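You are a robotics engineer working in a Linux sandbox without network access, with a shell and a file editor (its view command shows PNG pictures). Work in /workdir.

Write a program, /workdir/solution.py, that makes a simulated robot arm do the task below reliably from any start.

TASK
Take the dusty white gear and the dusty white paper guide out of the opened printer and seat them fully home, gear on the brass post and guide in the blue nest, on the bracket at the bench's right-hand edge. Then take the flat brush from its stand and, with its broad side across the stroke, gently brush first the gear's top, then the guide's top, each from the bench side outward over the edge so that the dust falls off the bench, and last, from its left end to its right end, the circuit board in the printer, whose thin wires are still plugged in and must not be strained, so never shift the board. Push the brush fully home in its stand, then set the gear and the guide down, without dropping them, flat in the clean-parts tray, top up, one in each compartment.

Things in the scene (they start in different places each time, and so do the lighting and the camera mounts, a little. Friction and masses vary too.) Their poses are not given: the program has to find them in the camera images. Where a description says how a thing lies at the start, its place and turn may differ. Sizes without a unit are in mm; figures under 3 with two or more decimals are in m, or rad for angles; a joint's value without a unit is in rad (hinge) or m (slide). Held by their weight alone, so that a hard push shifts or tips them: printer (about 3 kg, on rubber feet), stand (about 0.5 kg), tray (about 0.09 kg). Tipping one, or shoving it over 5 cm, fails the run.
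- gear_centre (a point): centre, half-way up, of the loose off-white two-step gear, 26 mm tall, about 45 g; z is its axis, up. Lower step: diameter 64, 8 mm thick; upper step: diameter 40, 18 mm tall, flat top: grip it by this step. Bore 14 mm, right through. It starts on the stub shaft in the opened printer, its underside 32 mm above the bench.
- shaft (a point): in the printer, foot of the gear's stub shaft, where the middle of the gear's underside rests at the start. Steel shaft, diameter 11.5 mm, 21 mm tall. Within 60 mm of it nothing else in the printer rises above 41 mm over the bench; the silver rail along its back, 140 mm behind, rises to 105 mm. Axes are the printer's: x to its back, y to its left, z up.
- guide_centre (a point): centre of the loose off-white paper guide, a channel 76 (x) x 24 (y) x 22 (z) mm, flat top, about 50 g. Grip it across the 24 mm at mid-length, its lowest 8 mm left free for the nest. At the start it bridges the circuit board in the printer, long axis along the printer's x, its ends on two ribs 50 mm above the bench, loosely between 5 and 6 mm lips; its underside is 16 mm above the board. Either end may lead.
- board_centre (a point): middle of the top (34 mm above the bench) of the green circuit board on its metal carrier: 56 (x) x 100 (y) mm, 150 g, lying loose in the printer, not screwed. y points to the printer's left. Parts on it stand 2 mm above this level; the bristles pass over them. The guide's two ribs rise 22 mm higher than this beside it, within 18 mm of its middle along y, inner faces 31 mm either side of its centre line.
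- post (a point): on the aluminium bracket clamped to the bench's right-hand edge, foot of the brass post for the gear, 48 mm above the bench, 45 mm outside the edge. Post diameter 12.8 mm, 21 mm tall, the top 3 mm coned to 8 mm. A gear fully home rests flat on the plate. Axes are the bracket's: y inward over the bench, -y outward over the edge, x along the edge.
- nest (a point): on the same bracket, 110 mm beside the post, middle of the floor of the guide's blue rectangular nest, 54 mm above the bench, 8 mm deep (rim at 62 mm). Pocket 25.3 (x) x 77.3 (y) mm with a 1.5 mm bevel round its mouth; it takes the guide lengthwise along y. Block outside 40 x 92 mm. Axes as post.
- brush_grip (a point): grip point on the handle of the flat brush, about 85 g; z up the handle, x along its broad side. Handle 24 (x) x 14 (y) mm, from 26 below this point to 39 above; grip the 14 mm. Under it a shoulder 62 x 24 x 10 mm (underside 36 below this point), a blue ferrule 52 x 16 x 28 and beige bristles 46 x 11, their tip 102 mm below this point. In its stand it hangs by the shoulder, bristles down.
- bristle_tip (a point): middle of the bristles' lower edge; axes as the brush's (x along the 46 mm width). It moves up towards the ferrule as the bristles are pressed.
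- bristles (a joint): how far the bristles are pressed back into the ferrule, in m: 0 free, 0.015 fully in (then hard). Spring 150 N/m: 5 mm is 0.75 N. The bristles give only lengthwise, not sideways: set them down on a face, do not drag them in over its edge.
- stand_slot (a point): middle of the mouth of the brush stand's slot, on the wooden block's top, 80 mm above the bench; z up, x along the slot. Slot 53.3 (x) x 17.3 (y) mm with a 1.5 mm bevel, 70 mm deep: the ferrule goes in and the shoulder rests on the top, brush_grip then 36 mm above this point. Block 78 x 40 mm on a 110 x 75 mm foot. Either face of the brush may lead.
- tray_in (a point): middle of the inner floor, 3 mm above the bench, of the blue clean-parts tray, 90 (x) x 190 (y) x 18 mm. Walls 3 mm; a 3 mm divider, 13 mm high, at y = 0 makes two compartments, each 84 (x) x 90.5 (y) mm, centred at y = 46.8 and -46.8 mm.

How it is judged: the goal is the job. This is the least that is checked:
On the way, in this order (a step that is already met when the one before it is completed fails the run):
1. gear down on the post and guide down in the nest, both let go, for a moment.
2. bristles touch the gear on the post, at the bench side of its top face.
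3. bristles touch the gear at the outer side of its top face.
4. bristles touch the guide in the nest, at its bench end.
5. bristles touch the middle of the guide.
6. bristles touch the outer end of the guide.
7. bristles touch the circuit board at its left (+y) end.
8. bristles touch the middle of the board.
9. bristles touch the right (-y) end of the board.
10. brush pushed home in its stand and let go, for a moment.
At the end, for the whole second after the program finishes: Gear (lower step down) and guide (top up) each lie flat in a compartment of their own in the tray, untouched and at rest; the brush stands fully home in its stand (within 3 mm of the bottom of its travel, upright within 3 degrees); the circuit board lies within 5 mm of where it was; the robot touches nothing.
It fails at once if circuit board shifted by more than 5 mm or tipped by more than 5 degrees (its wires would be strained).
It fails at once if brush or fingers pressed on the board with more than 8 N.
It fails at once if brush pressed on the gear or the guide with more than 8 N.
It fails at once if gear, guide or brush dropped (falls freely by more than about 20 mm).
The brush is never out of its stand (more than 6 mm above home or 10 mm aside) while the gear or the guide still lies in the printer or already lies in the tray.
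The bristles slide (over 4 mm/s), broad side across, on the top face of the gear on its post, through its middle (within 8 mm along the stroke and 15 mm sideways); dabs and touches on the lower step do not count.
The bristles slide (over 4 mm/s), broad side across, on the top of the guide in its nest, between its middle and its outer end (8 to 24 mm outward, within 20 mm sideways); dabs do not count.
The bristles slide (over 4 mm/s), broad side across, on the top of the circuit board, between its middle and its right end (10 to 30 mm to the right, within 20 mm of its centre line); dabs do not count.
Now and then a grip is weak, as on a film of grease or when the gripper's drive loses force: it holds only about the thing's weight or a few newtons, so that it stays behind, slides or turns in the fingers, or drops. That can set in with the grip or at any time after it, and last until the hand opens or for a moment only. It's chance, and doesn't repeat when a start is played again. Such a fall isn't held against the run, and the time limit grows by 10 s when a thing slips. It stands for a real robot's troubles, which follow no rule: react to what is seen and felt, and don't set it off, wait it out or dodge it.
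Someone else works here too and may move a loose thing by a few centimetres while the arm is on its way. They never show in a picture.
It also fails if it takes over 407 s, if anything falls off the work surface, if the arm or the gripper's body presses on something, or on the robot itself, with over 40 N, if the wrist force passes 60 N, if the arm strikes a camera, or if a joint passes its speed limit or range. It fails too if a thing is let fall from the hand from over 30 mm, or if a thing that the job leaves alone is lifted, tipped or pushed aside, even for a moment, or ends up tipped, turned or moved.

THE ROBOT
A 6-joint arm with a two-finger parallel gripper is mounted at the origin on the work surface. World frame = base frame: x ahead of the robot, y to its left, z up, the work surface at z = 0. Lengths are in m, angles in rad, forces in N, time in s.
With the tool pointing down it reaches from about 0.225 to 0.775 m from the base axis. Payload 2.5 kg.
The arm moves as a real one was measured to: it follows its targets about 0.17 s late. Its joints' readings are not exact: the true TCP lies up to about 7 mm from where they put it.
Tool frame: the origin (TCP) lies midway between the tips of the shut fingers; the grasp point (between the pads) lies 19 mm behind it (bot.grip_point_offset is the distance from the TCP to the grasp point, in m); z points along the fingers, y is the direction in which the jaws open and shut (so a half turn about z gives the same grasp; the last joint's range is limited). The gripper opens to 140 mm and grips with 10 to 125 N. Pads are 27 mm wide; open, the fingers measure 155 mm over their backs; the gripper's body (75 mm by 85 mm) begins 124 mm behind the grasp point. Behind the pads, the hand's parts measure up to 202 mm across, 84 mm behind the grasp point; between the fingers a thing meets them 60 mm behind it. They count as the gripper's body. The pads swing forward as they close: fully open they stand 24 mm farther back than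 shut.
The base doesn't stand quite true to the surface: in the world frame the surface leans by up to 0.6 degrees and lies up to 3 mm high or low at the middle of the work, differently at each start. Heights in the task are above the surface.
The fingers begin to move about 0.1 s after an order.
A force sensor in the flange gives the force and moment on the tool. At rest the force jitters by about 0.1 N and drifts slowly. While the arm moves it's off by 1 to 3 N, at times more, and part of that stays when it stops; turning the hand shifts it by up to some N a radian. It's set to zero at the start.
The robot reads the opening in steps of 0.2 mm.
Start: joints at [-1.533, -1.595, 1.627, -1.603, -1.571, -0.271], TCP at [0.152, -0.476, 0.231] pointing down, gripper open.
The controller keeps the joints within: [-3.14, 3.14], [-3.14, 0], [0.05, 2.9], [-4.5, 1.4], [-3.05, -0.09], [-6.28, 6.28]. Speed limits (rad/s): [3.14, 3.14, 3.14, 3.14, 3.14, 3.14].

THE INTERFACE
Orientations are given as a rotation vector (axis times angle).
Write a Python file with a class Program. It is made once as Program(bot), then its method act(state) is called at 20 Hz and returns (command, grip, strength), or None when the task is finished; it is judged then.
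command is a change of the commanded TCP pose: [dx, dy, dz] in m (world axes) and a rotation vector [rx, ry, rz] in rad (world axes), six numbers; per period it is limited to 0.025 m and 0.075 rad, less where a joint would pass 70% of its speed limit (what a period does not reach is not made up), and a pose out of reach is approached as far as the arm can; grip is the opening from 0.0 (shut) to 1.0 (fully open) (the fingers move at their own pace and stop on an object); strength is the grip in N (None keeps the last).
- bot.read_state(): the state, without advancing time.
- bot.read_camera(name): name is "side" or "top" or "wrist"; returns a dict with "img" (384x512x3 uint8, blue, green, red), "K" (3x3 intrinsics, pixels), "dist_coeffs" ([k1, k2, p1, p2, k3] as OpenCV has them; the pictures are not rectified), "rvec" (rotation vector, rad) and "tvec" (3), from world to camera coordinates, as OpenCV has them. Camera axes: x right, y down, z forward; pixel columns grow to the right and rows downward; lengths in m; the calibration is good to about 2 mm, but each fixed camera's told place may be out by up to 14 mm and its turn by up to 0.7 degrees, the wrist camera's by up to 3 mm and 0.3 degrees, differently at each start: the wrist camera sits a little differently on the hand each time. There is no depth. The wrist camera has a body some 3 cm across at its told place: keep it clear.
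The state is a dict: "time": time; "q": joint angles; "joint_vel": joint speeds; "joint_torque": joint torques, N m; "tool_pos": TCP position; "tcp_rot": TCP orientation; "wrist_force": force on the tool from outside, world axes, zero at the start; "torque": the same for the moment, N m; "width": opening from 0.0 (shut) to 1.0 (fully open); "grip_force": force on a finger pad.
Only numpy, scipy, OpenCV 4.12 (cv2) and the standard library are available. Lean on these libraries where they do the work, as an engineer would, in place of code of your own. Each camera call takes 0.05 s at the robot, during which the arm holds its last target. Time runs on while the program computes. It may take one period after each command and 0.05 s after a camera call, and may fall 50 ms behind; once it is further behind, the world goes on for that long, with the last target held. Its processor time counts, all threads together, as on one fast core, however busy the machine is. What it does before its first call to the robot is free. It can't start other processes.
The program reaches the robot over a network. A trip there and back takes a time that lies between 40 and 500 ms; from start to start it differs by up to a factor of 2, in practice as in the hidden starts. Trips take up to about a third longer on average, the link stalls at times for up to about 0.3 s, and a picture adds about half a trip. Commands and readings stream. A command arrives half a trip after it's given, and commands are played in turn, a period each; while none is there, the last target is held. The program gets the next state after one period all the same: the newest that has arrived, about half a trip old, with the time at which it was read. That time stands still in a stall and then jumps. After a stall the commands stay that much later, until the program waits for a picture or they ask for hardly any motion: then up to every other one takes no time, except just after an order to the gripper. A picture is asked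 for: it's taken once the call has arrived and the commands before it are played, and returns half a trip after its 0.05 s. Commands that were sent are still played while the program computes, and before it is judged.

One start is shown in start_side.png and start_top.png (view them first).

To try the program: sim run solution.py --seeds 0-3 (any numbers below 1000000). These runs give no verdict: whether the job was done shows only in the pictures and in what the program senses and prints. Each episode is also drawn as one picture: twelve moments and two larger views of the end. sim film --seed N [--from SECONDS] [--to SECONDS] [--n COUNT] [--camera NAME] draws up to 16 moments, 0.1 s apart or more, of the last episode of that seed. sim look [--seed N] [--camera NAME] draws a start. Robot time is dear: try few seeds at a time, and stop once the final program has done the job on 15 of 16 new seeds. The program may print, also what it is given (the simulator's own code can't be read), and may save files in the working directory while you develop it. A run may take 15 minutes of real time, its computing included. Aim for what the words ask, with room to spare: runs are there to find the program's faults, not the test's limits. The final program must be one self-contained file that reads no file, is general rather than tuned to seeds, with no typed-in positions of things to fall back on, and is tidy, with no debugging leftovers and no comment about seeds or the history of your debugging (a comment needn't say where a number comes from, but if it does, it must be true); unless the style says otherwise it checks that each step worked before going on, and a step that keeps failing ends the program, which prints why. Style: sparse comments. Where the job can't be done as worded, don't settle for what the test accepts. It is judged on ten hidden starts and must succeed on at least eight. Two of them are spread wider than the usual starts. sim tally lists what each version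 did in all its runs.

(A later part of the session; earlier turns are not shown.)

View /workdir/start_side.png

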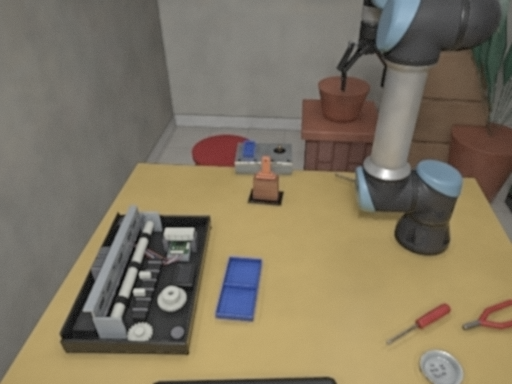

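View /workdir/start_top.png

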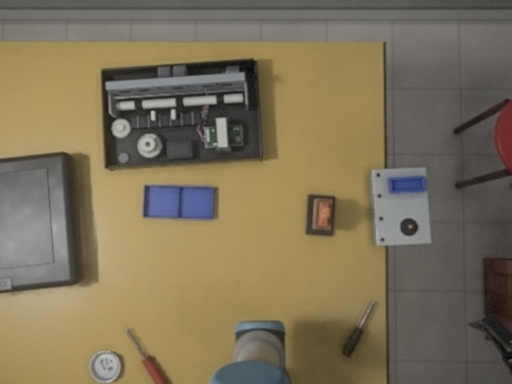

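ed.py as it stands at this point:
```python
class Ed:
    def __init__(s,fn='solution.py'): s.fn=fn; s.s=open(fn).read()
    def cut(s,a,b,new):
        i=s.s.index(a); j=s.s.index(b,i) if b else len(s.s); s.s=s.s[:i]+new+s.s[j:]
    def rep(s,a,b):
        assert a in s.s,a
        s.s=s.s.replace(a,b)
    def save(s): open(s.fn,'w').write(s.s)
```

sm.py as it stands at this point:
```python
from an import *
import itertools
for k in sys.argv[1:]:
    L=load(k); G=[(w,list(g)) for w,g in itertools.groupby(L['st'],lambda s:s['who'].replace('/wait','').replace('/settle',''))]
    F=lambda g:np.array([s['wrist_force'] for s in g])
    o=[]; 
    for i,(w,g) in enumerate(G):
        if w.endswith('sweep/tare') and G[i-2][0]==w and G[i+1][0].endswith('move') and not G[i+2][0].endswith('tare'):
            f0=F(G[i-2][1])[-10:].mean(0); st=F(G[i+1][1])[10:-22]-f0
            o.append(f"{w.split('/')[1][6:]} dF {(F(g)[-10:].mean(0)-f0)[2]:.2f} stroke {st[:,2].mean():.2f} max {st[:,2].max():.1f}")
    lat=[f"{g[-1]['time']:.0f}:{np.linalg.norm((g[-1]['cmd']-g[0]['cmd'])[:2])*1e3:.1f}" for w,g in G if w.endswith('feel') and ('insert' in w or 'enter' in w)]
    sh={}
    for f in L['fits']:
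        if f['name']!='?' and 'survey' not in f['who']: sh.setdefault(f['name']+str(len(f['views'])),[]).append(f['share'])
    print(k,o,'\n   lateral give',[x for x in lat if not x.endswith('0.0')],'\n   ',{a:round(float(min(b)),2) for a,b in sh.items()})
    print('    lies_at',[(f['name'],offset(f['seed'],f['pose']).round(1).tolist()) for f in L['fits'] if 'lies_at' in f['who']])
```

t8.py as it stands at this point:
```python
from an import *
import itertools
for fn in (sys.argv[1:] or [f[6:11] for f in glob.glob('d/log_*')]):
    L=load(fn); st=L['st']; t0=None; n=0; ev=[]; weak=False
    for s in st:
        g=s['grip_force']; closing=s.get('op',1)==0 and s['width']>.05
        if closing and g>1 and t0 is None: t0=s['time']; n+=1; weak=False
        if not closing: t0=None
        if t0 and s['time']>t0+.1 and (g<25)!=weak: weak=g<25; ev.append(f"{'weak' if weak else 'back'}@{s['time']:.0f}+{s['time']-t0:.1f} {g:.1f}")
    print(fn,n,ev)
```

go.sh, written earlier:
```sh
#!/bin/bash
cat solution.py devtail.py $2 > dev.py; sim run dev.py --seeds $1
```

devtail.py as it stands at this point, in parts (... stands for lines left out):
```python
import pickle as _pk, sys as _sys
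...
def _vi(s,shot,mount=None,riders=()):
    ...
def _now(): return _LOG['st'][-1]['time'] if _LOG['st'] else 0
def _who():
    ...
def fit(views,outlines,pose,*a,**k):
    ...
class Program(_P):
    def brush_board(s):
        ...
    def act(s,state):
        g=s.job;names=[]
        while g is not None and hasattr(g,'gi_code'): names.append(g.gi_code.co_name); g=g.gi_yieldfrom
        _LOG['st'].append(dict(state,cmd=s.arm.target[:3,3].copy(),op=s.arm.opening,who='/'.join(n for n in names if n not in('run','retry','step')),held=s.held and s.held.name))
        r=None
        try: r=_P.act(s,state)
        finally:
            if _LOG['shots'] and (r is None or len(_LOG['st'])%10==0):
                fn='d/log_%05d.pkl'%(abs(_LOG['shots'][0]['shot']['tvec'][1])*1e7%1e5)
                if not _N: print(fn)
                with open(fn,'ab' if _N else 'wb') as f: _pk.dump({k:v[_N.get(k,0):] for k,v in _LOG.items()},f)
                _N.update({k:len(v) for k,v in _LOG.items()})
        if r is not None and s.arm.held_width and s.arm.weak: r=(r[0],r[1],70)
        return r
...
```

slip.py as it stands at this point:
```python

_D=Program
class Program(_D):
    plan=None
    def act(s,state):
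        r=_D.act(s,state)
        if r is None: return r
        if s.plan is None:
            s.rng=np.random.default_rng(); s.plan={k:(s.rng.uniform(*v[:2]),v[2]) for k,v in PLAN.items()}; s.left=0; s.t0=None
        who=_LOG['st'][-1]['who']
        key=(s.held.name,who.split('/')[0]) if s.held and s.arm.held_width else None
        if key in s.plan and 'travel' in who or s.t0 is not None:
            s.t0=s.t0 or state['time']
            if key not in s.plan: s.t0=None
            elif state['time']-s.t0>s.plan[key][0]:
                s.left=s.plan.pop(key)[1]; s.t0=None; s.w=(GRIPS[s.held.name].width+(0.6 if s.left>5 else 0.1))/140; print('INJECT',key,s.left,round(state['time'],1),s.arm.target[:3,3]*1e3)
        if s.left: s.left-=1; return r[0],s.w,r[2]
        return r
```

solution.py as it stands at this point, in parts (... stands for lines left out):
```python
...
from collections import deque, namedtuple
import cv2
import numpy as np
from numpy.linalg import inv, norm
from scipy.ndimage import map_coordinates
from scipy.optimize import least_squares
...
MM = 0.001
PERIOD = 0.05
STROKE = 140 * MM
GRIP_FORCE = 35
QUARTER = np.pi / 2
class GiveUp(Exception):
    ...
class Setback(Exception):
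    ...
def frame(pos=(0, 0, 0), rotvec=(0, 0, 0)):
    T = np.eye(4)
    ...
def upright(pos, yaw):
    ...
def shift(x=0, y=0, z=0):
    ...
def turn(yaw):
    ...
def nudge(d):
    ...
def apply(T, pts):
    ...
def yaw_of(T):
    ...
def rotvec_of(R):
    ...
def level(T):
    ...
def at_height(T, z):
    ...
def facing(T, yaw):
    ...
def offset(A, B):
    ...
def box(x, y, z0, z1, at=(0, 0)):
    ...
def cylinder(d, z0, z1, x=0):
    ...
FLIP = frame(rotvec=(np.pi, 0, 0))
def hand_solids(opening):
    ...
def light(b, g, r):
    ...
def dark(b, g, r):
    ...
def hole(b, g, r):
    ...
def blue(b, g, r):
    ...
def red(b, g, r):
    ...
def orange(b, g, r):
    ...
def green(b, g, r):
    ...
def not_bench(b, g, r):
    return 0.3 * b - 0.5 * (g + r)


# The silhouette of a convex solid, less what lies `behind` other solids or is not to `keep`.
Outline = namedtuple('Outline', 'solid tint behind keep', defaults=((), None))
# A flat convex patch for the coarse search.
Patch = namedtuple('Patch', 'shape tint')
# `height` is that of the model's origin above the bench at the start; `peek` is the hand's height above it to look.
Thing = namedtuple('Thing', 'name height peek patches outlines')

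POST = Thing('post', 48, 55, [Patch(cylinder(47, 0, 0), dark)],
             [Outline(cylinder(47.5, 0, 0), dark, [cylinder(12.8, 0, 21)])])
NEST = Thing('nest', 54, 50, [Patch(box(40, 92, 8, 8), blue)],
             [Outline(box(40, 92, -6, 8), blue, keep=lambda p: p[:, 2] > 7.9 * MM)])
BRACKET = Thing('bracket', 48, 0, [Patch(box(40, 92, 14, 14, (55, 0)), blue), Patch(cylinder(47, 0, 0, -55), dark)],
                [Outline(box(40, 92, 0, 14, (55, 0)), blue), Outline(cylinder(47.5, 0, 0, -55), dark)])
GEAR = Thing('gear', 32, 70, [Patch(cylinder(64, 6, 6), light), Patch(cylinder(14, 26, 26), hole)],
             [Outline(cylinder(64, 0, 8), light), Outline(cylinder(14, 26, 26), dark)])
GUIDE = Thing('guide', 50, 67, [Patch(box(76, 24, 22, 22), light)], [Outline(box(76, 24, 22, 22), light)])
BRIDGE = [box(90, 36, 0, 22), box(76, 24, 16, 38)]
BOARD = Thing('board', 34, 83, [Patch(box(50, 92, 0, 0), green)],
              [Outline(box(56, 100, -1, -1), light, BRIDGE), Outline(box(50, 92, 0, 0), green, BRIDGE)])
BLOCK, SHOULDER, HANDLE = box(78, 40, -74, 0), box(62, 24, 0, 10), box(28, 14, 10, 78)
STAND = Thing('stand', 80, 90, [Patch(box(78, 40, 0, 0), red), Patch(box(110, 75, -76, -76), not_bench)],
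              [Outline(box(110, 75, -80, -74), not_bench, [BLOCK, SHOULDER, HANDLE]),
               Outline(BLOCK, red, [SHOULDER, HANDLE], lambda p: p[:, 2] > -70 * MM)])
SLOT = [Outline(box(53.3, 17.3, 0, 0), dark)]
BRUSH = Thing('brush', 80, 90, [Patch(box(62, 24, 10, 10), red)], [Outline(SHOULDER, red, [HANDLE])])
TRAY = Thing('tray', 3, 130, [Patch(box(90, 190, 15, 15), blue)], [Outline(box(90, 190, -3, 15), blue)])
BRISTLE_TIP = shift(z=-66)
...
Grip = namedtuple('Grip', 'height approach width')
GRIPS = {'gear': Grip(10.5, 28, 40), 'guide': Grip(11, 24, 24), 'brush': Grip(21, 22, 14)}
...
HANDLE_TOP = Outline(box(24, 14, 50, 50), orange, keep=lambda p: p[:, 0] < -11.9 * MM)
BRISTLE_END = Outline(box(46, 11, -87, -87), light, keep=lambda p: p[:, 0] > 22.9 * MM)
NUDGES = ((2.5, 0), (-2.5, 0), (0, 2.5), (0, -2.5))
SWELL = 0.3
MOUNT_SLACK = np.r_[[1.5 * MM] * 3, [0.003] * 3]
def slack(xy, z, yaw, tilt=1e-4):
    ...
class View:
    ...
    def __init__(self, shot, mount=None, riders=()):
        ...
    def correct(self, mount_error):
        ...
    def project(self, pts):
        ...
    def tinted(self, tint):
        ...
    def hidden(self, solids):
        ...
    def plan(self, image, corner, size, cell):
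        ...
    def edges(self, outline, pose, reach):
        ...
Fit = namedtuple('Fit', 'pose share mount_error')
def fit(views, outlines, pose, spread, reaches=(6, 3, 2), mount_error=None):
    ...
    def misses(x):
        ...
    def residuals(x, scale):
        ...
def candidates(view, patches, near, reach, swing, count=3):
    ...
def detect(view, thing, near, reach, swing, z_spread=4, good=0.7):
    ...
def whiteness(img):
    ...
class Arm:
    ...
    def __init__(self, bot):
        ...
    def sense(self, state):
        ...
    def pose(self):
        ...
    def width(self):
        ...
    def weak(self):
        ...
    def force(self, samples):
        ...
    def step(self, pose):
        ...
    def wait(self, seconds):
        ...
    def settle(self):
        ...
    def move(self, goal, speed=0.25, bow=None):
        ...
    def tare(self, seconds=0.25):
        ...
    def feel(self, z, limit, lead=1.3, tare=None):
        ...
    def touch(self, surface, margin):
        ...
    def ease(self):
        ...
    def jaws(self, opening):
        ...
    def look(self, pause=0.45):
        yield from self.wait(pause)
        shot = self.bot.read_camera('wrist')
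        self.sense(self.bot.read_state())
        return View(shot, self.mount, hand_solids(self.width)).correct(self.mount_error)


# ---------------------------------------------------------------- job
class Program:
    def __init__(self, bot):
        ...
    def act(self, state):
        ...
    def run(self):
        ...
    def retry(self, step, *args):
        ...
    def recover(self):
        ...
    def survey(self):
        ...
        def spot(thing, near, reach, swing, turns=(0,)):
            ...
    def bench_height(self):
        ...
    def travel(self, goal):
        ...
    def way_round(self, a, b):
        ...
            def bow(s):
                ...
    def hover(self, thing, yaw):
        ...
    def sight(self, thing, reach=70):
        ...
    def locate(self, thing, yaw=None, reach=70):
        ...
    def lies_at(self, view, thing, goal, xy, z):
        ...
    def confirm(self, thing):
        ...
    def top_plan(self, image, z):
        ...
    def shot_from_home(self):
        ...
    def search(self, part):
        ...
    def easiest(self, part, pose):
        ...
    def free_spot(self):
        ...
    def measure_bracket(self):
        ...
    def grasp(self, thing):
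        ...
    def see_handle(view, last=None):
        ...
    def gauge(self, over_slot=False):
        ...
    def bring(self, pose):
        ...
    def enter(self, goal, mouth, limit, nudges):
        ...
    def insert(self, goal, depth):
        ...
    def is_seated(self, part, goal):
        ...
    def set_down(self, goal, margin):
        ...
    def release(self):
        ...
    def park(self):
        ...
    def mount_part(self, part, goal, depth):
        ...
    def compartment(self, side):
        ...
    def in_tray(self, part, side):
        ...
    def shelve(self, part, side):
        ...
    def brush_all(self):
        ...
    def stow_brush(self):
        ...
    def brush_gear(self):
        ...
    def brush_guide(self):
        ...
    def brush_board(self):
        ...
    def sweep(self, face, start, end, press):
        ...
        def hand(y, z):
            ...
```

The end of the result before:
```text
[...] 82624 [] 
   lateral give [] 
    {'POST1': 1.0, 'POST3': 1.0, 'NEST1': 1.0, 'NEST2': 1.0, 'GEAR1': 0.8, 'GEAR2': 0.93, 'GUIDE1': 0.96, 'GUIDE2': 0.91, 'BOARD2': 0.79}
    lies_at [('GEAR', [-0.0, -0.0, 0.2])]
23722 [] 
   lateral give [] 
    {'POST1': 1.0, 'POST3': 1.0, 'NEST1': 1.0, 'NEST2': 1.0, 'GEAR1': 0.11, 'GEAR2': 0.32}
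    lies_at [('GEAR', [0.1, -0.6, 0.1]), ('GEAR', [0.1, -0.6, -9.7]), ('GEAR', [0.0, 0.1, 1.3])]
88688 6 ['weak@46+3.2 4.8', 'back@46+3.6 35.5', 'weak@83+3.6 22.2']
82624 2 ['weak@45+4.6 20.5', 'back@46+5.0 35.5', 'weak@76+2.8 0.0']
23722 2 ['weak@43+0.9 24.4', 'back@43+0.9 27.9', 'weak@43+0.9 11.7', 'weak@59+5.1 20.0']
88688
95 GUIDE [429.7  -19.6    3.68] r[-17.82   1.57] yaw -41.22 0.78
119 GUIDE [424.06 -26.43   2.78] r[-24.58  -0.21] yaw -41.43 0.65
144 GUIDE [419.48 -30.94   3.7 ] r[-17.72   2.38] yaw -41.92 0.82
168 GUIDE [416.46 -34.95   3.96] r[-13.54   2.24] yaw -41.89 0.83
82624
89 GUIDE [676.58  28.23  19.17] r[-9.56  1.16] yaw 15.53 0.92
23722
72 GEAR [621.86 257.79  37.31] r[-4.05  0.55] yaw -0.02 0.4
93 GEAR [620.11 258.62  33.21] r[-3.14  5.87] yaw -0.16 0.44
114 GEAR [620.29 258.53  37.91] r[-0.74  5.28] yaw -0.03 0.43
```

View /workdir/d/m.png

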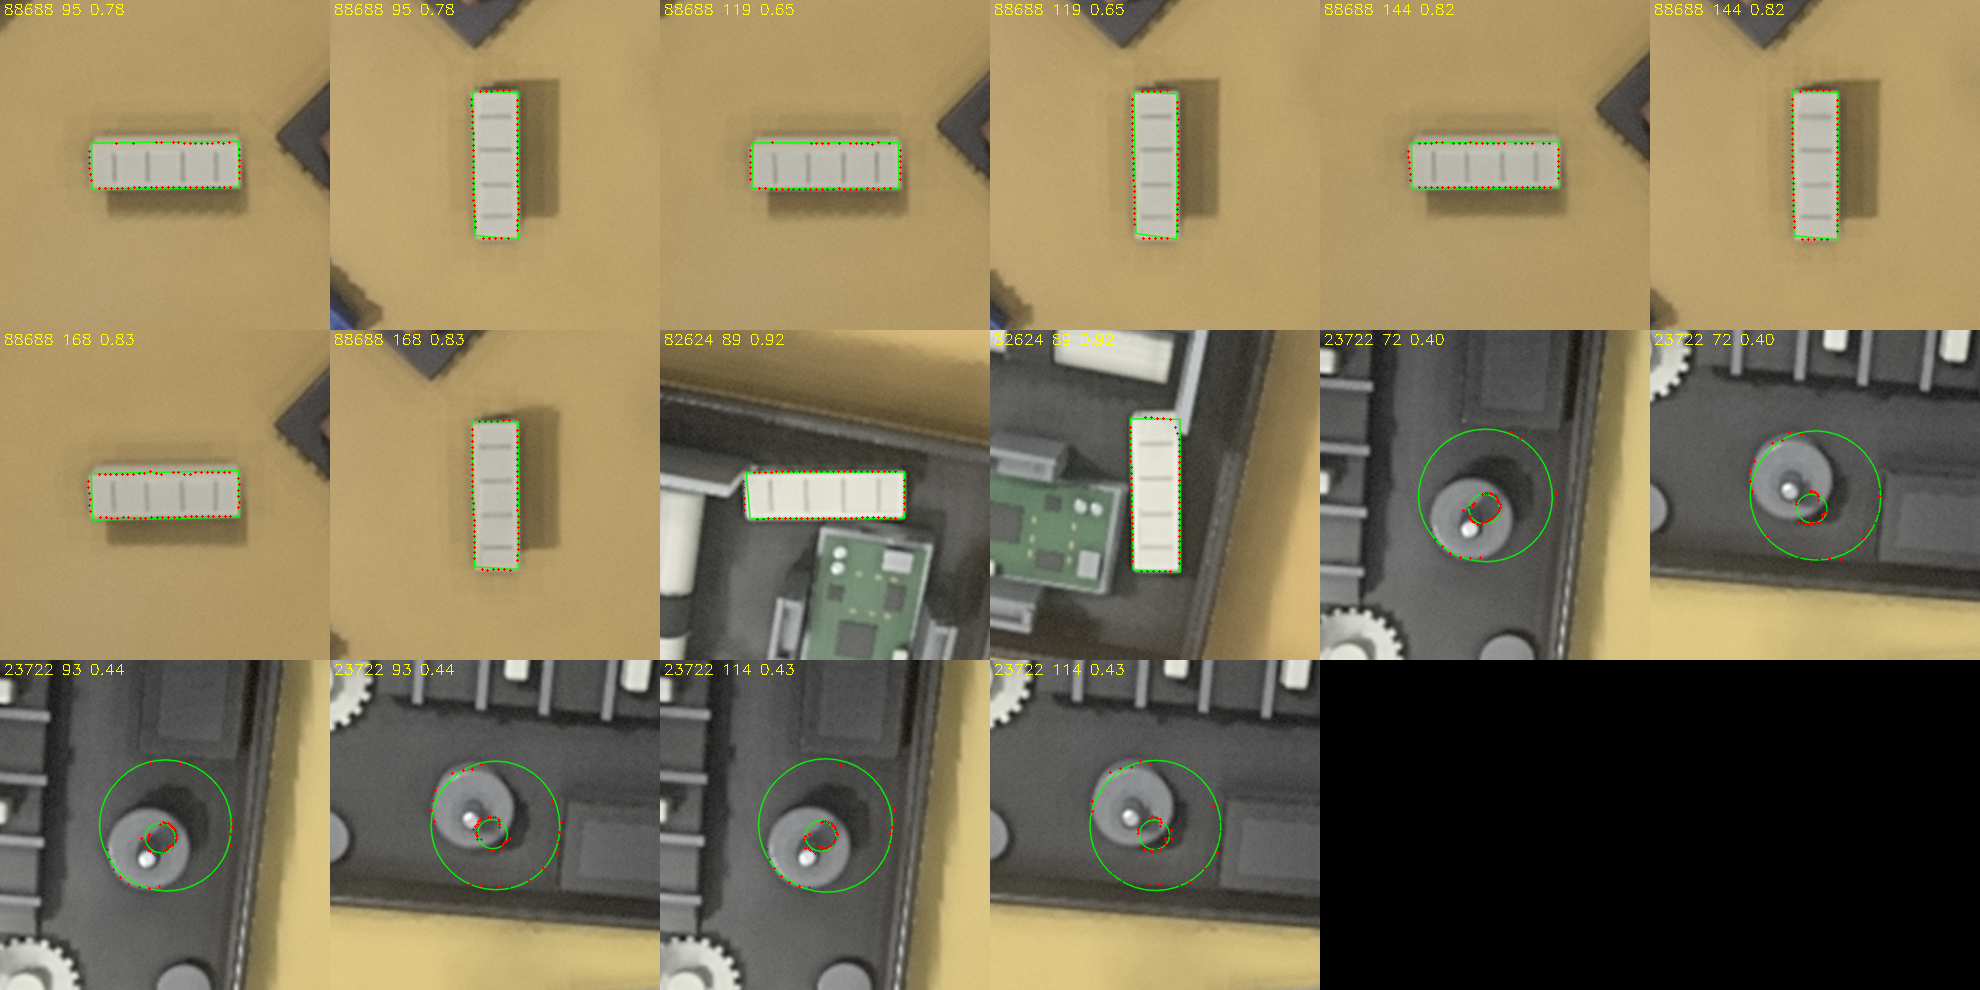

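```bash
cd /workdir; python3 an.py trace 23722 42 44.6 2 | cut -c1-40,45-; python3 an.py phases 82624 92 99; cat solution.py | sed -n '/^class Program/,$p'
```

```text
42.08 mount_part/grasp/jaws/wait         [628.69 270.51  47.79] [-0.01  0.    0.07] [-1.9  -0.11  0.69] w55.9 g0.0
42.17 mount_part/grasp/jaws/wait         [628.69 270.51  47.79] [-0.    0.01  0.02] [-2.19  0.08  0.2 ] w55.9 g0.0
42.31 mount_part/grasp/jaws/wait         [628.69 270.51  47.79] [-0.01  0.01 -0.  ] [-2.35 -0.31  0.33] w55.9 g0.0
42.40 mount_part/grasp/jaws/wait         [628.69 270.51  47.79] [0.01 0.   0.  ] [-2.19 -0.33  0.25] w53.7 g0.0
42.51 mount_part/grasp/jaws/wait         [628.69 270.51  47.79] [0.2  0.06 0.32] [-2.29  0.09  2.46] w38.0 g34.3
42.58 mount_part/grasp/jaws/wait         [628.69 270.51  47.79] [0.2  0.05 0.31] [-2.12 -0.08  2.93] w38.0 g34.3
42.69 mount_part/grasp/jaws/wait         [628.69 270.51  47.79] [0.19 0.07 0.31] [-2.23  0.25  2.96] w38.0 g34.3
42.80 mount_part/grasp/move              [628.69 270.51  49.15] [ 0.19  0.04 -1.06] [-1.91  0.06  2.85] w38.0 g34.3
42.91 mount_part/grasp/move              [628.69 270.51  52.7 ] [ 0.18  0.04 -4.62] [-2.44  0.07  2.9 ] w38.0 g34.3
42.98 mount_part/grasp/move              [628.69 270.51  57.64] [ 0.19  0.04 -9.57] [-2.05 -0.13  2.76] w38.0 g34.3
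43.05 mount_part/grasp/move              [628.69 270.51  63.18] [  0.18   0.06 -15.09] [-2.08 -0.2   3.11] w38.0 g34.3
43.21 mount_part/grasp/move              [628.69 270.51  68.53] [ -0.08  -0.01 -19.59] [-2.5  -0.07 -0.17] w38.0 g34.4
43.32 mount_part/grasp/move              [628.69 270.51  72.87] [ -0.09  -0.01 -21.08] [-2.02 -0.72 -0.65] w38.0 g34.4
43.40 mount_part/grasp/move              [628.69 270.51  75.43] [ -0.07  -0.02 -20.21] [-2.48 -0.67 -0.14] w37.3 g27.9
43.52 mount_part/grasp/settle/wait       [628.69 270.51  75.79] [ -0.02   0.01 -14.67] [-2.   -0.14 -0.52] w38.8 g4.0
43.62 mount_part/grasp/settle/wait       [628.69 270.51  75.79] [ 0.02  0.01 -9.47] [-2.   0.  -0.2] w38.8 g3.3
43.68 mount_part/grasp/settle/wait       [628.69 270.51  75.79] [ 0.04  0.02 -6.33] [-2.44 -0.16  0.12] w36.6 g0.0
43.80 recover/jaws/wait                  [628.69 270.51  75.79] [ 0.1   0.04 -2.23] [-2.3  -0.19  0.82] w0.3 g0.0
43.92 recover/jaws/wait                  [628.69 270.51  75.79] [ 0.07  0.02 -0.54] [-2.01  0.1   0.11] w0.0 g0.0
44.01 recover/jaws/wait                  [628.69 270.51  75.79] [ 0.03  0.01 -0.18] [-1.83 -0.25 -0.1 ] w0.0 g0.0
44.12 recover/move                       [628.69 270.51  76.54] [ 0.    0.02 -0.8 ] [-1.95  0.17 -0.32] w0.0 g0.0
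44.18 recover/move                       [628.69 270.51  82.09] [ 0.01  0.   -6.33] [-1.94  0.05 -0.35] w6.0 g0.0
44.32 recover/move                       [628.69 270.51  91.93] [ -0.01   0.   -16.16] [-2.04 -0.08 -0.12] w32.5 g0.0
44.41 recover/move                       [628.69 270.51 104.73] [  0.     0.   -28.93] [-1.84 -0.18 -0.64] w32.8 g0.0
44.52 recover/move                       [628.69 270.51 119.18] [ -0.1   -0.01 -42.42] [-2.02 -0.29 -0.67] w32.8 g0.0
44.58 recover/move                       [628.69 270.51 133.96] [ -0.13  -0.03 -54.85] [-2.32 -0.05 -0.49] w32.8 g0.0
92.7 2.2 mount_part/grasp/feel/tare                    [677.76  27.81  47.57] [-18.86   2.52  51.11] fz -0.4 51.3 w40.0 g25.5
94.9 1.9 mount_part/grasp/feel                         [677.76  27.81  47.57] [-18.66   2.67  50.65] fz 50.4 51.3 w40.0 g25.5
96.9 0.1 recover/jaws                                  [677.77  27.8   47.58] [-18.56   2.71  50.91] fz 50.9 50.9 w40.0 g25.5
class Program:
    def __init__(self, bot):
        self.bot = bot
        self.arm = Arm(bot)
        self.where = {}
        self.astray = set()
        self.held = self.in_hand = self.handle_top = None
        self.doubt = self.slid = self.bumps = 0
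        self.strokes = [self.brush_gear, self.brush_guide, self.brush_board]
        self.job = self.run()

    def act(self, state):
        self.arm.sense(state)
        try:
            return next(self.job), self.arm.opening / STROKE, GRIP_FORCE
        except StopIteration:
            return None
        except GiveUp as reason:
            print('Stopped:', reason)
            return None

    def run(self):
        yield from self.retry(self.survey)
        yield from self.retry(self.measure_bracket)
        yield from self.retry(self.mount_part, GEAR, self.where['post'], 21)
        yield from self.retry(self.mount_part, GUIDE, self.where['nest'] @ turn(-QUARTER), 8)
        yield from self.retry(self.brush_all)
        yield from self.retry(self.locate, TRAY)
        yield from self.retry(self.shelve, GEAR, 1)
        yield from self.retry(self.shelve, GUIDE, -1)
        yield from self.arm.settle()
        print('Done.')

    def retry(self, step, *args):
        for attempt in range(5):
            try:
                if attempt:
                    yield from self.recover()
                return (yield from step(*args))
            except Setback as reason:
                print(f"{self.arm.state['time']:.0f} s, {step.__name__}: {reason}")
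        raise GiveUp(f'{step.__name__} keeps failing')

    def recover(self):
        """Get the hand empty and clear."""
        arm = self.arm
        if arm.held_width:
            yield from (self.stow_brush() if self.held is BRUSH else self.park())
            return
        if self.held:
            self.astray.add(self.held.name)
            self.held = None
        yield from arm.jaws(max(arm.opening, arm.width + 16 * MM))
        yield from arm.move(at_height(arm.target, max(arm.target[2, 3], 0.17)), 0.15)

    # Finding things

    def survey(self):
        """Rough poses from the top camera."""
        yield from self.arm.wait(PERIOD)
        self.first_shot = self.bot.read_camera('top')
        view = View(self.first_shot)
        eye = inv(view.to_cam)
        self.middle = middle = upright(eye[:3, 3] - eye[:3, 2] * eye[2, 3] / eye[2, 2], 0)

        def spot(thing, near, reach, swing, turns=(0,)):
            near = at_height(near, thing.height * MM)
            found = max((detect(view, thing, near @ turn(t), reach, swing, 0.1) for t in turns), key=lambda f: f.share)
            if found.share < 0.45:
                raise Setback(f'the top camera does not show the {thing.name}')
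            self.where[thing.name] = found.pose
            return found.pose

        view.screens.append(apply(spot(TRAY, middle, 380, 0.5), TRAY.outlines[0].solid))
        bracket = spot(BRACKET, middle @ shift(y=-300), 260, 0.11, (0, np.pi))
        self.where['post'] = facing(bracket @ shift(x=-55), 0)
        self.where['nest'] = facing(bracket @ shift(x=55, z=6), 0)
        spot(STAND, middle, 380, 0.9)
        board = spot(BOARD, middle, 380, 0.4)
        spot(GUIDE, board, 12, 0.2)
        spot(GEAR, board, 260, 0)
        self.first_seen = dict(self.where)

    def bench_height(self):
        return self.where['post'][2, 3] - POST.height * MM

    def travel(self, goal):
        """Move the hand to `goal` by a level path: low and round the brush stand where it can, else over it."""
        arm = self.arm
        z, bow = max(arm.target[2, 3], goal[2, 3]), None
        if norm(goal[:2, 3] - arm.target[:2, 3]) > 60 * MM:
            if self.held is BRUSH:
                lowest = 105 - BRISTLE_TIP[2, 3] / MM
            else:
                bow = self.way_round(arm.target[:3, 3], goal[:3, 3])
                lowest = 85 if bow else 165
            hang = self.doubt * MM - self.in_hand[2, 3] if self.held else 15 * MM
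            z = max(z, self.bench_height() + lowest * MM + hang)
        yield from arm.move(at_height(arm.target, z))
        yield from arm.move(at_height(goal, z), 0.3, bow)
        yield from arm.move(goal)

    def way_round(self, a, b):
        """The least bow in the line from a to b that clears the stand and keeps over the bench, if there is one."""
        clearance = (115 if self.held else 150) * MM
        across = np.cross(b - a, (0, 0, 1)) / norm((b - a)[:2])
        s = np.linspace(0, 1, 40)[:, None]
        for depth in (0, 40, -40, 80, -80, 120, -120, 160, -160) if self.held else (0,):
            def bow(s):
                return depth * MM * np.sin(np.pi * s) * across

            path = (a + s * (b - a) + bow(s))[:, :2]
            inside = (path[:, 0].max() < max(a[0], b[0], self.where['board'][0, 3]) + 30 * MM
                      and path[:, 1].min() > min(a[1], b[1]) - MM and norm(path, axis=1).min() > 0.28)
            if inside and norm(path - self.where['stand'][:2, 3], axis=1).min() > clearance:
                return bow
        return None

    def hover(self, thing, yaw):
        """Where the hand looks at a thing from, with the camera in line with it."""
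        return upright(self.where[thing.name][:3, 3], yaw) @ shift(y=-self.arm.mount[1, 3] / MM, z=thing.peek)

    def sight(self, thing, reach=70):
        """Look at a thing from where the hand is and update its place and turn."""
        view = yield from self.arm.look()
        known = level(self.where[thing.name])
        found = detect(view, thing, known, reach, 0 if thing in (GEAR, POST) else 0.4)
        if found.share < 0.5:
            raise Setback(f'cannot see the {thing.name}')
        self.where[thing.name] = at_height(found.pose, known[2, 3])
        return view, found.pose

    def locate(self, thing, yaw=None, reach=70):
        """Measure a thing's pose from two views a quarter turn apart, ending over it turned to `yaw`."""
        arm = self.arm
        yaw = yaw_of(self.where[thing.name]) if yaw is None else yaw
        aside = turn(-QUARTER if yaw > -0.8 else QUARTER)
        arm.opening = STROKE
        yield from self.travel(self.hover(thing, yaw) @ aside)
        first, pose = yield from self.sight(thing, reach)
        if norm(offset(arm.target, self.hover(thing, yaw))) > 22:
            yield from arm.move(self.hover(thing, yaw) @ aside)
            first, pose = yield from self.sight(thing, reach)
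        yield from arm.move(arm.target @ inv(aside))
        views = first, (yield from arm.look())
        found = fit(views, thing.outlines, pose,
                    slack(5, 10, 1e-4 if thing is GEAR else 0.05, 0.01 if thing is STAND else 1e-4), (10, 5, 3, 2))
        if found.share < 0.5 or abs(found.pose[2, 3] - self.where[thing.name][2, 3]) > 18 * MM:
            raise Setback(f'two views of the {thing.name} disagree')
        self.where[thing.name] = found.pose
        return views

    def lies_at(self, view, thing, goal, xy, z):
        """Whether the view shows a thing within `xy` and `z` mm of `goal`."""
        found = fit([view], thing.outlines, goal, slack(xy / 6, 4, 1e-4 if thing is GEAR else 0.03))
        miss = offset(goal, found.pose)
        return found.share > 0.45 and norm(miss[:2]) < xy and abs(miss[2]) < z

    def confirm(self, thing):
        """Check from above that a thing lies where it was left."""
        self.arm.opening = STROKE
        yield from self.travel(self.hover(thing, yaw_of(self.where[thing.name])))
        if not self.lies_at((yield from self.arm.look()), thing, self.where[thing.name], 4, 9):
            self.astray.add(thing.name)
            raise Setback(f'the {thing.name} is not where it should be')

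    def top_plan(self, image, z):
        """A top camera image on a level grid over the work, and the grid's pose; a cell is 2 mm."""
        corner = at_height(self.middle @ shift(-500, -500), z)
        return np.nan_to_num(View(self.first_shot).plan(np.float32(image), corner[:3, 3], 500, 2 * MM)), corner

    def shot_from_home(self):
        """A top picture with the arm out of the way, as it was in the first."""
        self.arm.opening = STROKE
        yield from self.travel(self.arm.home)
        yield from self.arm.wait(0.4)
        return self.bot.read_camera('top')['img']

    def search(self, part):
        """Find a part that got away: what is white and new in the top camera, then close up with the wrist camera."""
        arm = self.arm
        left = self.where[part.name]
        if norm(offset(left, arm.target)[:2]) < 40:
            arm.opening = STROKE
            yield from self.travel(self.hover(part, yaw_of(left)))
            if self.lies_at((yield from arm.look()), part, left, 1.5, 3):
                self.astray.discard(part.name)
                return
        now, before = (cv2.blur(img, (3, 3)) for img in ((yield from self.shot_from_home()), self.first_shot['img']))
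        top = View(self.first_shot)
        other = GUIDE if part is GEAR else GEAR
        new = cv2.dilate(cv2.absdiff(now, before).max(2), np.ones((3, 3))) > 18
        new |= top.hidden([apply(self.first_seen[part.name], part.outlines[0].solid)]) > 0
        new &= top.hidden([apply(poses[other.name], other.outlines[0].solid * [1.2, 1.2, 1])
                           for poses in (self.where, self.first_seen)]) == 0
        plan, corner = self.top_plan(new & (whiteness(now) > 70), 40 * MM)
        mask = cv2.morphologyEx(np.uint8(plan > 0.5), cv2.MORPH_OPEN, np.ones((5, 5)))
        blobs = cv2.findContours(mask, cv2.RETR_EXTERNAL, cv2.CHAIN_APPROX_SIMPLE)[0]
        if not blobs:
            raise Setback(f'the {part.name} is nowhere to be seen')
        (u, v), (a, b), angle = cv2.minAreaRect(max(blobs, key=cv2.contourArea))
        yaw = 0 if part is GEAR else np.radians(angle if a > b else angle + 90)
        near = facing(corner @ shift(2 * u, 2 * v) @ turn(yaw), -0.6)

        aside = turn(-QUARTER if yaw_of(near) > -0.6 else QUARTER)
        yield from self.travel(at_height(near, 0.16) @ aside)
        first = yield from arm.look()
        yield from arm.move(at_height(near, 0.16))
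        views = first, (yield from arm.look())
        swing = 0 if part is GEAR else 0.3
        guesses = (detect(views[1], part, at_height(near, self.bench_height() + z * MM), 35, swing, 8).pose
                   for z in (0, 20, 40, 60))
        found = max((fit(views, part.outlines, pose, slack(5, 15, swing + 1e-4, 0.15), (12, 6, 3, 2))
                     for pose in guesses), key=lambda f: f.share)
        if found.share < 0.55:
            raise Setback(f'cannot make out how the {part.name} lies')
        self.where[part.name] = self.easiest(part, found.pose)
        self.astray.discard(part.name)

    def easiest(self, part, pose):
        """The pose to grip a stray part by: tilted only about the jaws' axis, and the jaws clear of the stand."""
        axis = pose[:3, 2]
        lean = np.arccos(axis[2])
        yaw = yaw_of(pose)
        if part is GEAR:
            to_stand = self.where['stand'][:2, 3] - pose[:2, 3]
            heading = axis[:2] if lean > 0.08 else to_stand
            yaw = np.arctan2(heading[1], heading[0]) if lean > 0.08 or norm(to_stand) < 0.11 else 1.2 * self.bumps
        flat = facing(upright(pose[:3, 3], yaw), -0.6)
        pitch = np.arctan2(axis @ flat[:3, 0], axis[2])
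        return flat @ frame(rotvec=(0, pitch if abs(pitch) > 0.06 else 0, 0))

    def free_spot(self):
        """A bare place on the bench, as near to the hand as may be."""
        b, g, r = cv2.split(cv2.blur(self.bot.read_camera('top')['img'], (3, 3)).astype(float))
        bare = (g > 1.2 * b) & (r < 1.35 * g)
        plan, corner = self.top_plan(bare, 0)
        room = 2 * cv2.distanceTransform(np.uint8(plan > 0.5), cv2.DIST_L2, 3)
        places = corner[:2, 3] + 2 * MM * np.argwhere(room.T > 65)
        reach = norm(places, axis=1)
        places = places[(reach > 0.33) & (reach < 0.7) & (norm(places - self.where['stand'][:2, 3], axis=1) > 0.15)]
        if not len(places):
            raise GiveUp('no room on the bench to set a part down')
        x, y = places[norm(places - self.arm.target[:2, 3], axis=1).argmin()]
        return upright((x, y, self.bench_height()), yaw_of(self.arm.target))

    def measure_bracket(self):
        """Find the post and the nest. Turning about the post and touching its plate calibrates the wrist camera."""
        arm = self.arm
        yaw = yaw_of(self.where['nest'])
        arm.opening = STROKE
        yield from self.travel(self.hover(POST, yaw - QUARTER))
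        yield from self.sight(POST, 30)
        views = []
        for angle in (-2.2, -0.7, 0.8):
            yield from arm.move(upright(self.where['post'][:3, 3], yaw + angle) @ shift(z=POST.peek))
            views.append((yield from arm.look()))
        post = fit(views, POST.outlines, self.where['post'], slack(5, 10, 1e-4, 0.005), (12, 6, 3, 2), np.zeros(6)).pose

        spot = level(post) @ shift(y=35)
        arm.opening = 0
        yield from arm.move(spot @ shift(z=40))
        yield from arm.jaws(0)
        post = at_height(level(post), (yield from arm.touch(spot, 7)))
        yield from arm.move(spot @ shift(z=45))
        found = fit(views, POST.outlines, post, slack(5, 0.05, 1e-4, 0.005), (6, 3, 2), np.zeros(6))
        if found.share < 0.7:
            raise Setback('cannot make out the post')
        self.where['post'], arm.mount_error = level(found.pose), found.mount_error
        self.where['nest'] = at_height(self.where['nest'], post[2, 3] + 6 * MM)
        yield from self.locate(NEST, yaw - QUARTER)
        self.where['post'] = upright(self.where['post'][:3, 3], yaw_of(self.where['nest']))

    # Handling things

    def grasp(self, thing):
        """Grip a thing that the hand hovers over, and lift it clear; a weak grip is taken again."""
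        arm, grip = self.arm, GRIPS[thing.name]
        goal = self.where[thing.name] @ shift(z=grip.height)
        opening = arm.opening = (grip.width + 16) * MM
        yield from arm.move(at_height(goal, arm.target[2, 3]))
        yield from arm.jaws(opening)
        yield from arm.move(shift(z=grip.approach - grip.height) @ goal, 0.1)
        self.astray.add(thing.name)
        for _ in range(4):
            if (yield from arm.feel(goal[2, 3], 4, 2.5)):
                self.bumps += 1
                raise Setback(f'the fingers met something on the way to the {thing.name}')
            yield from arm.jaws(0)
            if not 0.86 * grip.width < arm.width / MM < grip.width + 3:
                raise Setback(f'missed the {thing.name}')
            if thing is BRUSH:
                self.handle_top, self.slid = self.see_handle((yield from arm.look(0.1))) or 0, 0
            if not arm.weak:
                # A part may slide this far in the fingers unnoticed; the brush is watched.
                self.doubt = 0 if thing is BRUSH else grip.approach - grip.height - 3
                self.held, self.in_hand, arm.held_width = thing, shift(z=-grip.height), arm.width
                yield from arm.move(shift(z=28) @ arm.target, 0.06)
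                yield from arm.settle()
                if not arm.weak:
                    self.astray.discard(thing.name)
                    return
                yield from arm.feel(goal[2, 3], 3, 2.5)
                yield from arm.ease()
                self.held = arm.held_width = None
            print(f'weak grip on the {thing.name}: gripping again')
            yield from arm.jaws(opening)
        raise Setback('the gripper has lost its force')

    @staticmethod
    def see_handle(view, last=None):
        """How far (mm) the top of the brush's handle lies above its usual place in the hand."""
        view.screens = []
        if last is not None:
            for tint in (orange, red):
                found = fit([view], [HANDLE_TOP._replace(tint=tint)], view.hand @ shift(z=last),
                            slack(0.01, 30, 1e-4), (2, 2))
                if found.share > 0.7 and abs(offset(view.hand, found.pose)[2] - last) < 1.2:
                    return last
        found = fit([view], [HANDLE_TOP], view.hand @ shift(z=-10), slack(0.01, 30, 1e-4), (22, 8, 4, 2))
        return offset(view.hand, found.pose)[2] if found.share > 0.5 else last

    def gauge(self, over_slot=False):
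        """See how far the brush has slid in the fingers; against the dark slot, also how it has turned."""
        view = yield from self.arm.look(0.35)
        self.slid = slid = self.see_handle(view, self.handle_top + self.slid) - self.handle_top
        motion = shift(z=slid)
        if over_slot and slid:
            found = fit([view], [HANDLE_TOP, BRISTLE_END], view.hand @ shift(z=slid + self.handle_top),
                        [1e-5, 1e-5, 10 * MM, 1e-4, 0.1, 1e-4])
            turned = inv(view.hand) @ found.pose @ shift(z=-self.handle_top)
            if found.share > 0.75 and abs(rotvec_of(turned)[1]) > 0.025:
                motion = turned
        self.in_hand = motion @ shift(z=-GRIPS['brush'].height)
        self.doubt = 6 if self.arm.weak or abs(slid) > 4 else 0
        return slid

    def bring(self, pose):
        """The hand's pose that puts the held thing at `pose`."""
        return pose @ inv(self.in_hand)

    def enter(self, goal, mouth, limit, nudges):
        """Work the held thing into an opening `mouth` mm above `goal`; returns the force reading when free."""
        arm = self.arm
        home = self.bring(goal)
        above = home[2, 3] + (mouth + 3 + self.doubt) * MM
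        for dx, dy in ((0, 0), *nudges):
            yield from arm.move(at_height(home @ shift(dx, dy), above), 0.06)
            tare = yield from arm.tare()
            stopped = yield from arm.feel(home[2, 3] + (mouth - 5) * MM, limit, 1.8, tare)
            if not stopped or not nudges:
                return tare
            yield from arm.move(at_height(arm.target, above), 0.06)
        raise Setback(f'the {self.held.name} does not go in')

    def insert(self, goal, depth):
        """Lower the held thing through `depth` mm of a close fit, push it home at `goal` and let go."""
        arm, thing = self.arm, self.held
        # A guide that has slid in the fingers feels the same at home as on the rim: the camera decides.
        tare = yield from self.enter(goal, depth, 7, () if thing is GUIDE else NUDGES)
        home = self.bring(goal)[2, 3]
        yield from arm.feel(home + 2.5 * MM, 7, 2.2, tare)
        pushed = yield from arm.feel(home - 3.5 * MM, 7, tare=tare)
        short = (arm.pose[2, 3] - home) / MM
        if thing is BRUSH and short > 2.5 + self.doubt:
            raise Setback('the brush stops short of home')
        self.where[thing.name] = goal
        yield from self.release()
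        if thing is BRUSH or pushed and abs(short) < 2:
            yield from self.confirm(thing)
            return
        self.astray.add(thing.name)
        yield from self.locate(thing, reach=10)
        if not self.is_seated(thing, goal):
            raise Setback(f'the {thing.name} is not fully home')

    def is_seated(self, part, goal):
        miss = offset(goal, self.where[part.name])
        if norm(miss[:2]) > 2 or miss[2] > 2:
            return False
        self.where[part.name] = goal
        self.astray.discard(part.name)
        return True

    def set_down(self, goal, margin):
        """Lower the held part until it is felt to stand, within `margin` mm of `goal`, and let go."""
        arm, part = self.arm, self.held
        yield from arm.move(shift(z=margin + self.doubt) @ self.bring(goal), 0.06)
        yield from arm.feel(self.bring(goal)[2, 3] - (margin + 2) * MM, 3)
        self.where[part.name] = level(arm.pose @ self.in_hand)
        yield from self.release()

    def release(self):
        arm, thing = self.arm, self.held
        yield from arm.ease()
        self.held = arm.held_width = None
        yield from arm.jaws((GRIPS[thing.name].width + 16) * MM)
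        yield from arm.move(at_height(arm.target, self.where[thing.name][2, 3] + thing.peek * MM), 0.12)

    def park(self):
        """Set the held part down on the bench, to take it again afresh."""
        part = self.held
        yield from self.travel(self.bring(self.free_spot() @ shift(z=40)))
        yield from self.set_down(at_height(level(self.arm.target @ self.in_hand), self.bench_height()), 10)
        self.astray.add(part.name)

    def mount_part(self, part, goal, depth):
        """Take a part out of the printer and seat it on the bracket."""
        if part.name in self.astray:
            yield from self.search(part)
            if self.is_seated(part, goal):
                return
        else:
            views = yield from self.locate(part)
            if part is GUIDE:
                board = self.where['guide'] @ shift(z=-16)
                self.where['board'] = fit(views, BOARD.outlines, board, slack(4, 0.1, 0.05)).pose
        yield from self.grasp(part)
        yield from self.travel(self.bring(goal @ shift(z=depth + 22)))
        yield from self.insert(goal, depth)

    def compartment(self, side):
        return level(self.where['tray']) @ shift(y=side * 46.8) @ turn(-QUARTER)

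    def in_tray(self, part, side):
        pose = self.where[part.name]
        miss = offset(self.compartment(side), pose)
        return norm(miss[:2]) < 13 and abs(miss[2]) < 4 and pose[2, 2] > 0.997

    def shelve(self, part, side):
        """Take a part off the bracket and set it down in its compartment."""
        arm = self.arm
        if part.name in self.astray:
            yield from self.search(part)
            if self.in_tray(part, side):
                return
        else:
            yield from self.confirm(part)
        yield from self.grasp(part)
        yield from self.travel(self.bring(self.compartment(0) @ shift(x=-80, z=95)))
        yield from self.sight(TRAY)
        yield from arm.move(self.bring(self.compartment(side) @ shift(z=95)))
        yield from arm.move(self.bring(self.compartment(side) @ shift(z=35)))
        yield from self.set_down(self.compartment(side), 4)
        yield from self.confirm(part)
        if not self.in_tray(part, side):
            self.astray.add(part.name)
            raise Setback(f'the {part.name} does not lie flat in its compartment')

    # Brushing

    def brush_all(self):
        if not self.strokes and 'brush' not in self.astray:
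            return
        arm = self.arm
        views = yield from self.locate(STAND)
        stand = self.where['stand']
        if not self.lies_at(views[1], BRUSH, level(stand), 4, 9):
            raise Setback('the brush is not in its stand')
        # The bristles' pressure depends on this height, so the fingers feel the block on both sides of the shoulder.
        arm.opening = 32 * MM
        yield from arm.move(at_height(level(stand), arm.target[2, 3]))
        yield from arm.jaws(arm.opening)
        yield from arm.move(level(stand) @ shift(z=20), 0.1)
        stand = at_height(stand, (yield from arm.touch(level(stand), 10)) + 0.6 * MM)
        self.where['stand'] = fit(views, STAND.outlines, stand, slack(2, 0.05, 0.02, 0.01), (3, 2)).pose
        self.where['brush'] = level(self.where['stand'])
        yield from self.grasp(BRUSH)
        yield from arm.move(shift(z=55) @ arm.target, 0.1)
        while self.strokes:
            yield from self.strokes[0]()
            self.strokes.pop(0)
        yield from self.stow_brush()

    def stow_brush(self):
        arm = self.arm
        slot = self.where['brush']
        standoff = self.bring(slot @ shift(x=-65, z=90))
        yield from arm.move(at_height(arm.target, max(arm.target[2, 3], standoff[2, 3])), 0.15)
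        yield from self.travel(standoff)
        view, _ = yield from self.sight(STAND)
        mouth = fit([view], SLOT, self.where['stand'], slack(3, 0.1, 0.005), (4, 3, 2))
        if mouth.share < 0.5:
            raise Setback('cannot see the slot')
        if norm(offset(slot, mouth.pose)) > 2 or abs(yaw_of(inv(slot) @ mouth.pose)) > 0.02:
            slot = self.where['brush'] = level(mouth.pose)
        yield from arm.move(self.bring(slot @ shift(z=90)))
        yield from self.gauge(over_slot=True)
        yield from arm.move(self.bring(slot @ shift(z=80)))
        yield from self.enter(slot, 66, 3, NUDGES)
        yield from self.insert(slot, 28)

    def brush_gear(self):
        yield from self.sweep(self.where['post'] @ shift(z=26), 16, -28, 6)

    def brush_guide(self):
        yield from self.sweep(self.where['nest'] @ shift(z=22), 32, -46, 6)

    def brush_board(self):
        yield from self.travel(self.bring(self.where['board'] @ shift(x=-55, z=55) @ inv(BRISTLE_TIP)))
        yield from self.sight(BOARD)
        yield from self.sweep(level(self.where['board']), 44, -45, 4.5)

    def sweep(self, face, start, end, press):
        """One stroke along the y axis of a face, the bristles pressed in by `press` mm."""
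        arm = self.arm

        def hand(y, z):
            return self.bring(face @ shift(y=y, z=z) @ inv(BRISTLE_TIP))

        yield from self.travel(hand(start, 30))
        slid = yield from self.gauge()
        if arm.weak or not -6 < slid < 3:
            raise Setback('the brush is not held firmly')
        yield from arm.move(hand(start, 4), 0.05)
        free = yield from arm.tare(0.5)
        for _ in range(3):
            yield from arm.move(hand(start, -press), 0.015)
            force = ((yield from arm.tare(0.5)) - free)[2]
            if 0.5 < force < 2:
                break
            press += 2 if force < 1 else -3
        else:
            raise Setback('the bristles do not bear as they should')
        yield from arm.move(hand(end, -press), 0.04)
        yield from arm.move(hand(end, 30), 0.08)
        if (yield from self.gauge()) > slid + 2.5:
            raise Setback('the brush gave way during the stroke')
```

```bash
cd /workdir; python3 - <<'E'
from ed import *
e=Ed()
e.rep("GUIDE = Thing(","# On the bracket the gear's rim hardly shows against the plate.\nSEATED_GEAR = GEAR._replace(patches=GEAR.patches[1:], outlines=GEAR.outlines[1:])\nROUND = ('gear', 'post')\nGUIDE = Thing(")
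e.rep("0 if thing in (GEAR, POST) else 0.4","0 if thing.name in ROUND else 0.4")
e.rep("1e-4 if thing is GEAR else 0.05, 0.01 if thing is STAND else 1e-4), (10, 5, 3, 2))","0.05, 0.01 if thing is STAND else 1e-4), (10, 5, 3, 2))")
e.rep('''        found = fit(views, thing.outlines, pose,
                    slack(5, 10, 0.05, 0.01 if thing is STAND else 1e-4), (10, 5, 3, 2))''','''        spread = slack(5, 10, 1e-4 if thing.name in ROUND else 0.05, 0.01 if thing is STAND else 1e-4)
        found = fit(views, thing.outlines, pose, spread, (10, 5, 3, 2))''')
e.rep('''        found = fit([view], thing.outlines, goal, slack(xy / 6, 4, 1e-4 if thing is GEAR else 0.03))
''','''        outlines = SEATED_GEAR.outlines if thing is GEAR else thing.outlines
        found = fit([view], outlines, goal, slack(xy / 6, 4, 1e-4 if thing is GEAR else 0.03))
''')
e.rep("found.share > 0.45 and norm","found.share > 0.65 and norm")
e.rep("self.locate(thing, reach=10)","self.locate(SEATED_GEAR if thing is GEAR else thing, reach=10)")
e.rep('''        yield from arm.jaws(max(arm.opening, arm.width + 16 * MM))
''','''        if not arm.opening:
            yield from arm.jaws(arm.width + 12 * MM)
''')
e.rep('''        self.sense(self.bot.read_state())
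        return View(shot, self.mount, hand_solids(self.width)).correct(self.mount_error)''','''        self.sense(self.bot.read_state())
        view = View(shot, self.mount, hand_solids(self.width)).correct(self.mount_error)
        if norm(offset(self.target, view.hand)) > 3 and not (yield from self.settle()):
            self.target = self.pose  # The controller has cut the command short.
        return view''')
e.rep("        if norm(offset(left, arm.target)[:2]) < 40:","        if norm(offset(left, arm.target)[:2]) < 40 and not self.by_stand(left):")
e.rep("    def travel(self, goal):",'''    def by_stand(self, pose):
        return norm(offset(self.where['stand'], pose)[:2]) < 110

    def travel(self, goal):''')
e.rep('''        self.where[part.name] = self.easiest(part, found.pose)
        self.astray.discard(part.name)
''','''        self.where[part.name] = self.easiest(part, found.pose)
''')
e.rep('''                self.astray.discard(part.name)
                return
        now, before''','''                self.astray.discard(part.name)
                return
        now, before''')
e.cut("        axis = pose[:3, 2]\n","    def free_spot",'''        axis, yaw = pose[:3, 2], yaw_of(pose)
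        if part is GEAR:
            leans = np.arccos(axis[2]) > 0.08
            x, y = axis[:2] if leans else self.where['stand'][:2, 3] - pose[:2, 3]
            yaw = np.arctan2(y, x) if leans or self.by_stand(pose) else 1.2 * self.bumps
        top = facing(upright((pose @ shift(z=20))[:3, 3], yaw), -0.6)
        pitch = np.arctan2(axis @ top[:3, 0], axis[2])
        return top @ frame(rotvec=(0, pitch if abs(pitch) > 0.06 else 0, 0)) @ shift(z=-20)

''')
e.rep('''        yield from arm.move(shift(z=grip.approach - grip.height) @ goal, 0.1)
''','''        clear = goal[2, 3] + (grip.approach - grip.height) * MM
        if thing.name in self.astray and thing is not BRUSH:
            by_rail = offset(self.where['board'], goal)[0] > 15 and goal[2, 3] > self.bench_height() + 22 * MM
            clear = max(clear + 20 * MM, self.bench_height() + 115 * MM * by_rail)
        yield from arm.move(at_height(goal, clear), 0.1)
''')
e.rep("raise Setback(f'missed the {thing.name}')","raise Setback(f'the fingers closed to {arm.width / MM:.0f} mm: not on an upright {thing.name}')")
e.cut("        yield from self.travel(self.bring(self.compartment(0)","        yield from arm.move(self.bring(self.compartment(side) @ shift(z=35",'''        standoff = self.bring(self.compartment(0) @ shift(x=-80, z=95))
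        yield from self.travel(shift(z=80 * self.by_stand(standoff)) @ standoff)
        yield from self.sight(TRAY)
        yield from arm.move(at_height(self.bring(self.compartment(side)), arm.target[2, 3]))
''')
e.rep('''            if self.in_tray(part, side):
                return''','''            if self.in_tray(part, side):
                self.astray.discard(part.name)
                return''')
e.rep("slot @ shift(x=-65, z=90)","slot @ shift(x=-58, z=90)")
e.save()
e=Ed('devtail.py'); e.rep("        if r is not None and s.arm.held_width and s.arm.weak: r=(r[0],r[1],70)\n",""); e.save()
e=Ed('slip.py'); e.rep("(GRIPS[s.held.name].width+(0.6 if s.left>5 else 0.1))/140","(GRIPS[s.held.name].width+0.6)/140"); e.save()
E
(cat slip.py; echo "PLAN={('guide','mount_part'):(.3,2.5,1),('brush','brush_all'):(.5,3.5,2),('guide','shelve'):(.3,2.5,1)}") > x.py; ./go.sh 16-17 x.py | tee o.txt; K=$(grep -o 'log_[0-9]*' o.txt | cut -c5-); python3 sm.py $K; python3 t8.py $K
```

```text
seed 16: stopped at 124.58 s: the force at the wrist passed 60 N (124.58 s, 2.43 s of it while the program computed)
  peaks (forces smoothed over 0.04 s; joint_speed as a share of its limit): {'wrist_N': 62.67, 'joint_speed': 0.54}; upsets: ['tray was moved 20 mm at 31.0 s']
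  printed:
    d/log_72952.pkl
    INJECT ('guide', 'mount_part') 1 83.1 [527.22  91.21 194.48]
    INJECT ('brush', 'brush_all') 2 122.9 [ 426.52 -319.02  199.48]
seed 17: stopped at 113.12 s: the force at the wrist passed 60 N (113.12 s, 2.58 s of it while the program computed)
  peaks (forces smoothed over 0.04 s; joint_speed as a share of its limit): {'wrist_N': 61.37, 'joint_speed': 0.48}
  printed:
    d/log_86952.pkl
    INJECT ('guide', 'mount_part') 1 73.2 [662.72 -49.83 109.17]
    INJECT ('brush', 'brush_all') 2 112.0 [ 459.04 -359.66  193.88]
seed 16 drawn, picture: /workdir/pics/film_26_16.png
seed 17 drawn, picture: /workdir/pics/film_26_17.png
2 run
72952 [] 
   lateral give [] 
    {'POST1': 1.0, 'POST3': 1.0, 'NEST1': 1.0, 'NEST2': 1.0, 'GEAR1': 0.94, 'GEAR2': 0.9, 'SEATED_GEAR1': 1.0, 'GUIDE1': 0.91, 'GUIDE2': 0.93, 'BOARD2': 0.73, 'STAND1': 0.81, 'STAND2': 0.98, 'BRUSH1': 0.93}
    lies_at [('SEATED_GEAR', [-0.1, 0.3, -0.6]), ('BRUSH', [-0.3, 0.3, -3.5])]
86952 [] 
   lateral give [] 
    {'POST1': 1.0, 'POST3': 1.0, 'NEST1': 1.0, 'NEST2': 1.0, 'GEAR1': 0.94, 'GEAR2': 0.91, 'SEATED_GEAR1': 1.0, 'GUIDE1': 1.0, 'GUIDE2': 1.0, 'BOARD2': 0.7, 'STAND1': 0.78, 'STAND2': 0.77, 'BRUSH1': 0.93}
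    lies_at [('SEATED_GEAR', [-0.1, -0.1, -0.6]), ('BRUSH', [-0.3, 0.1, 0.3])]
72952 3 ['weak@84+3.0 8.6', 'back@84+3.1 36.4']
86952 3 ['weak@71+0.3 5.0', 'back@72+0.7 40.2', 'weak@74+2.7 2.9', 'back@74+2.8 35.6', 'weak@113+7.2 0.0', 'back@113+7.4 37.4']
```

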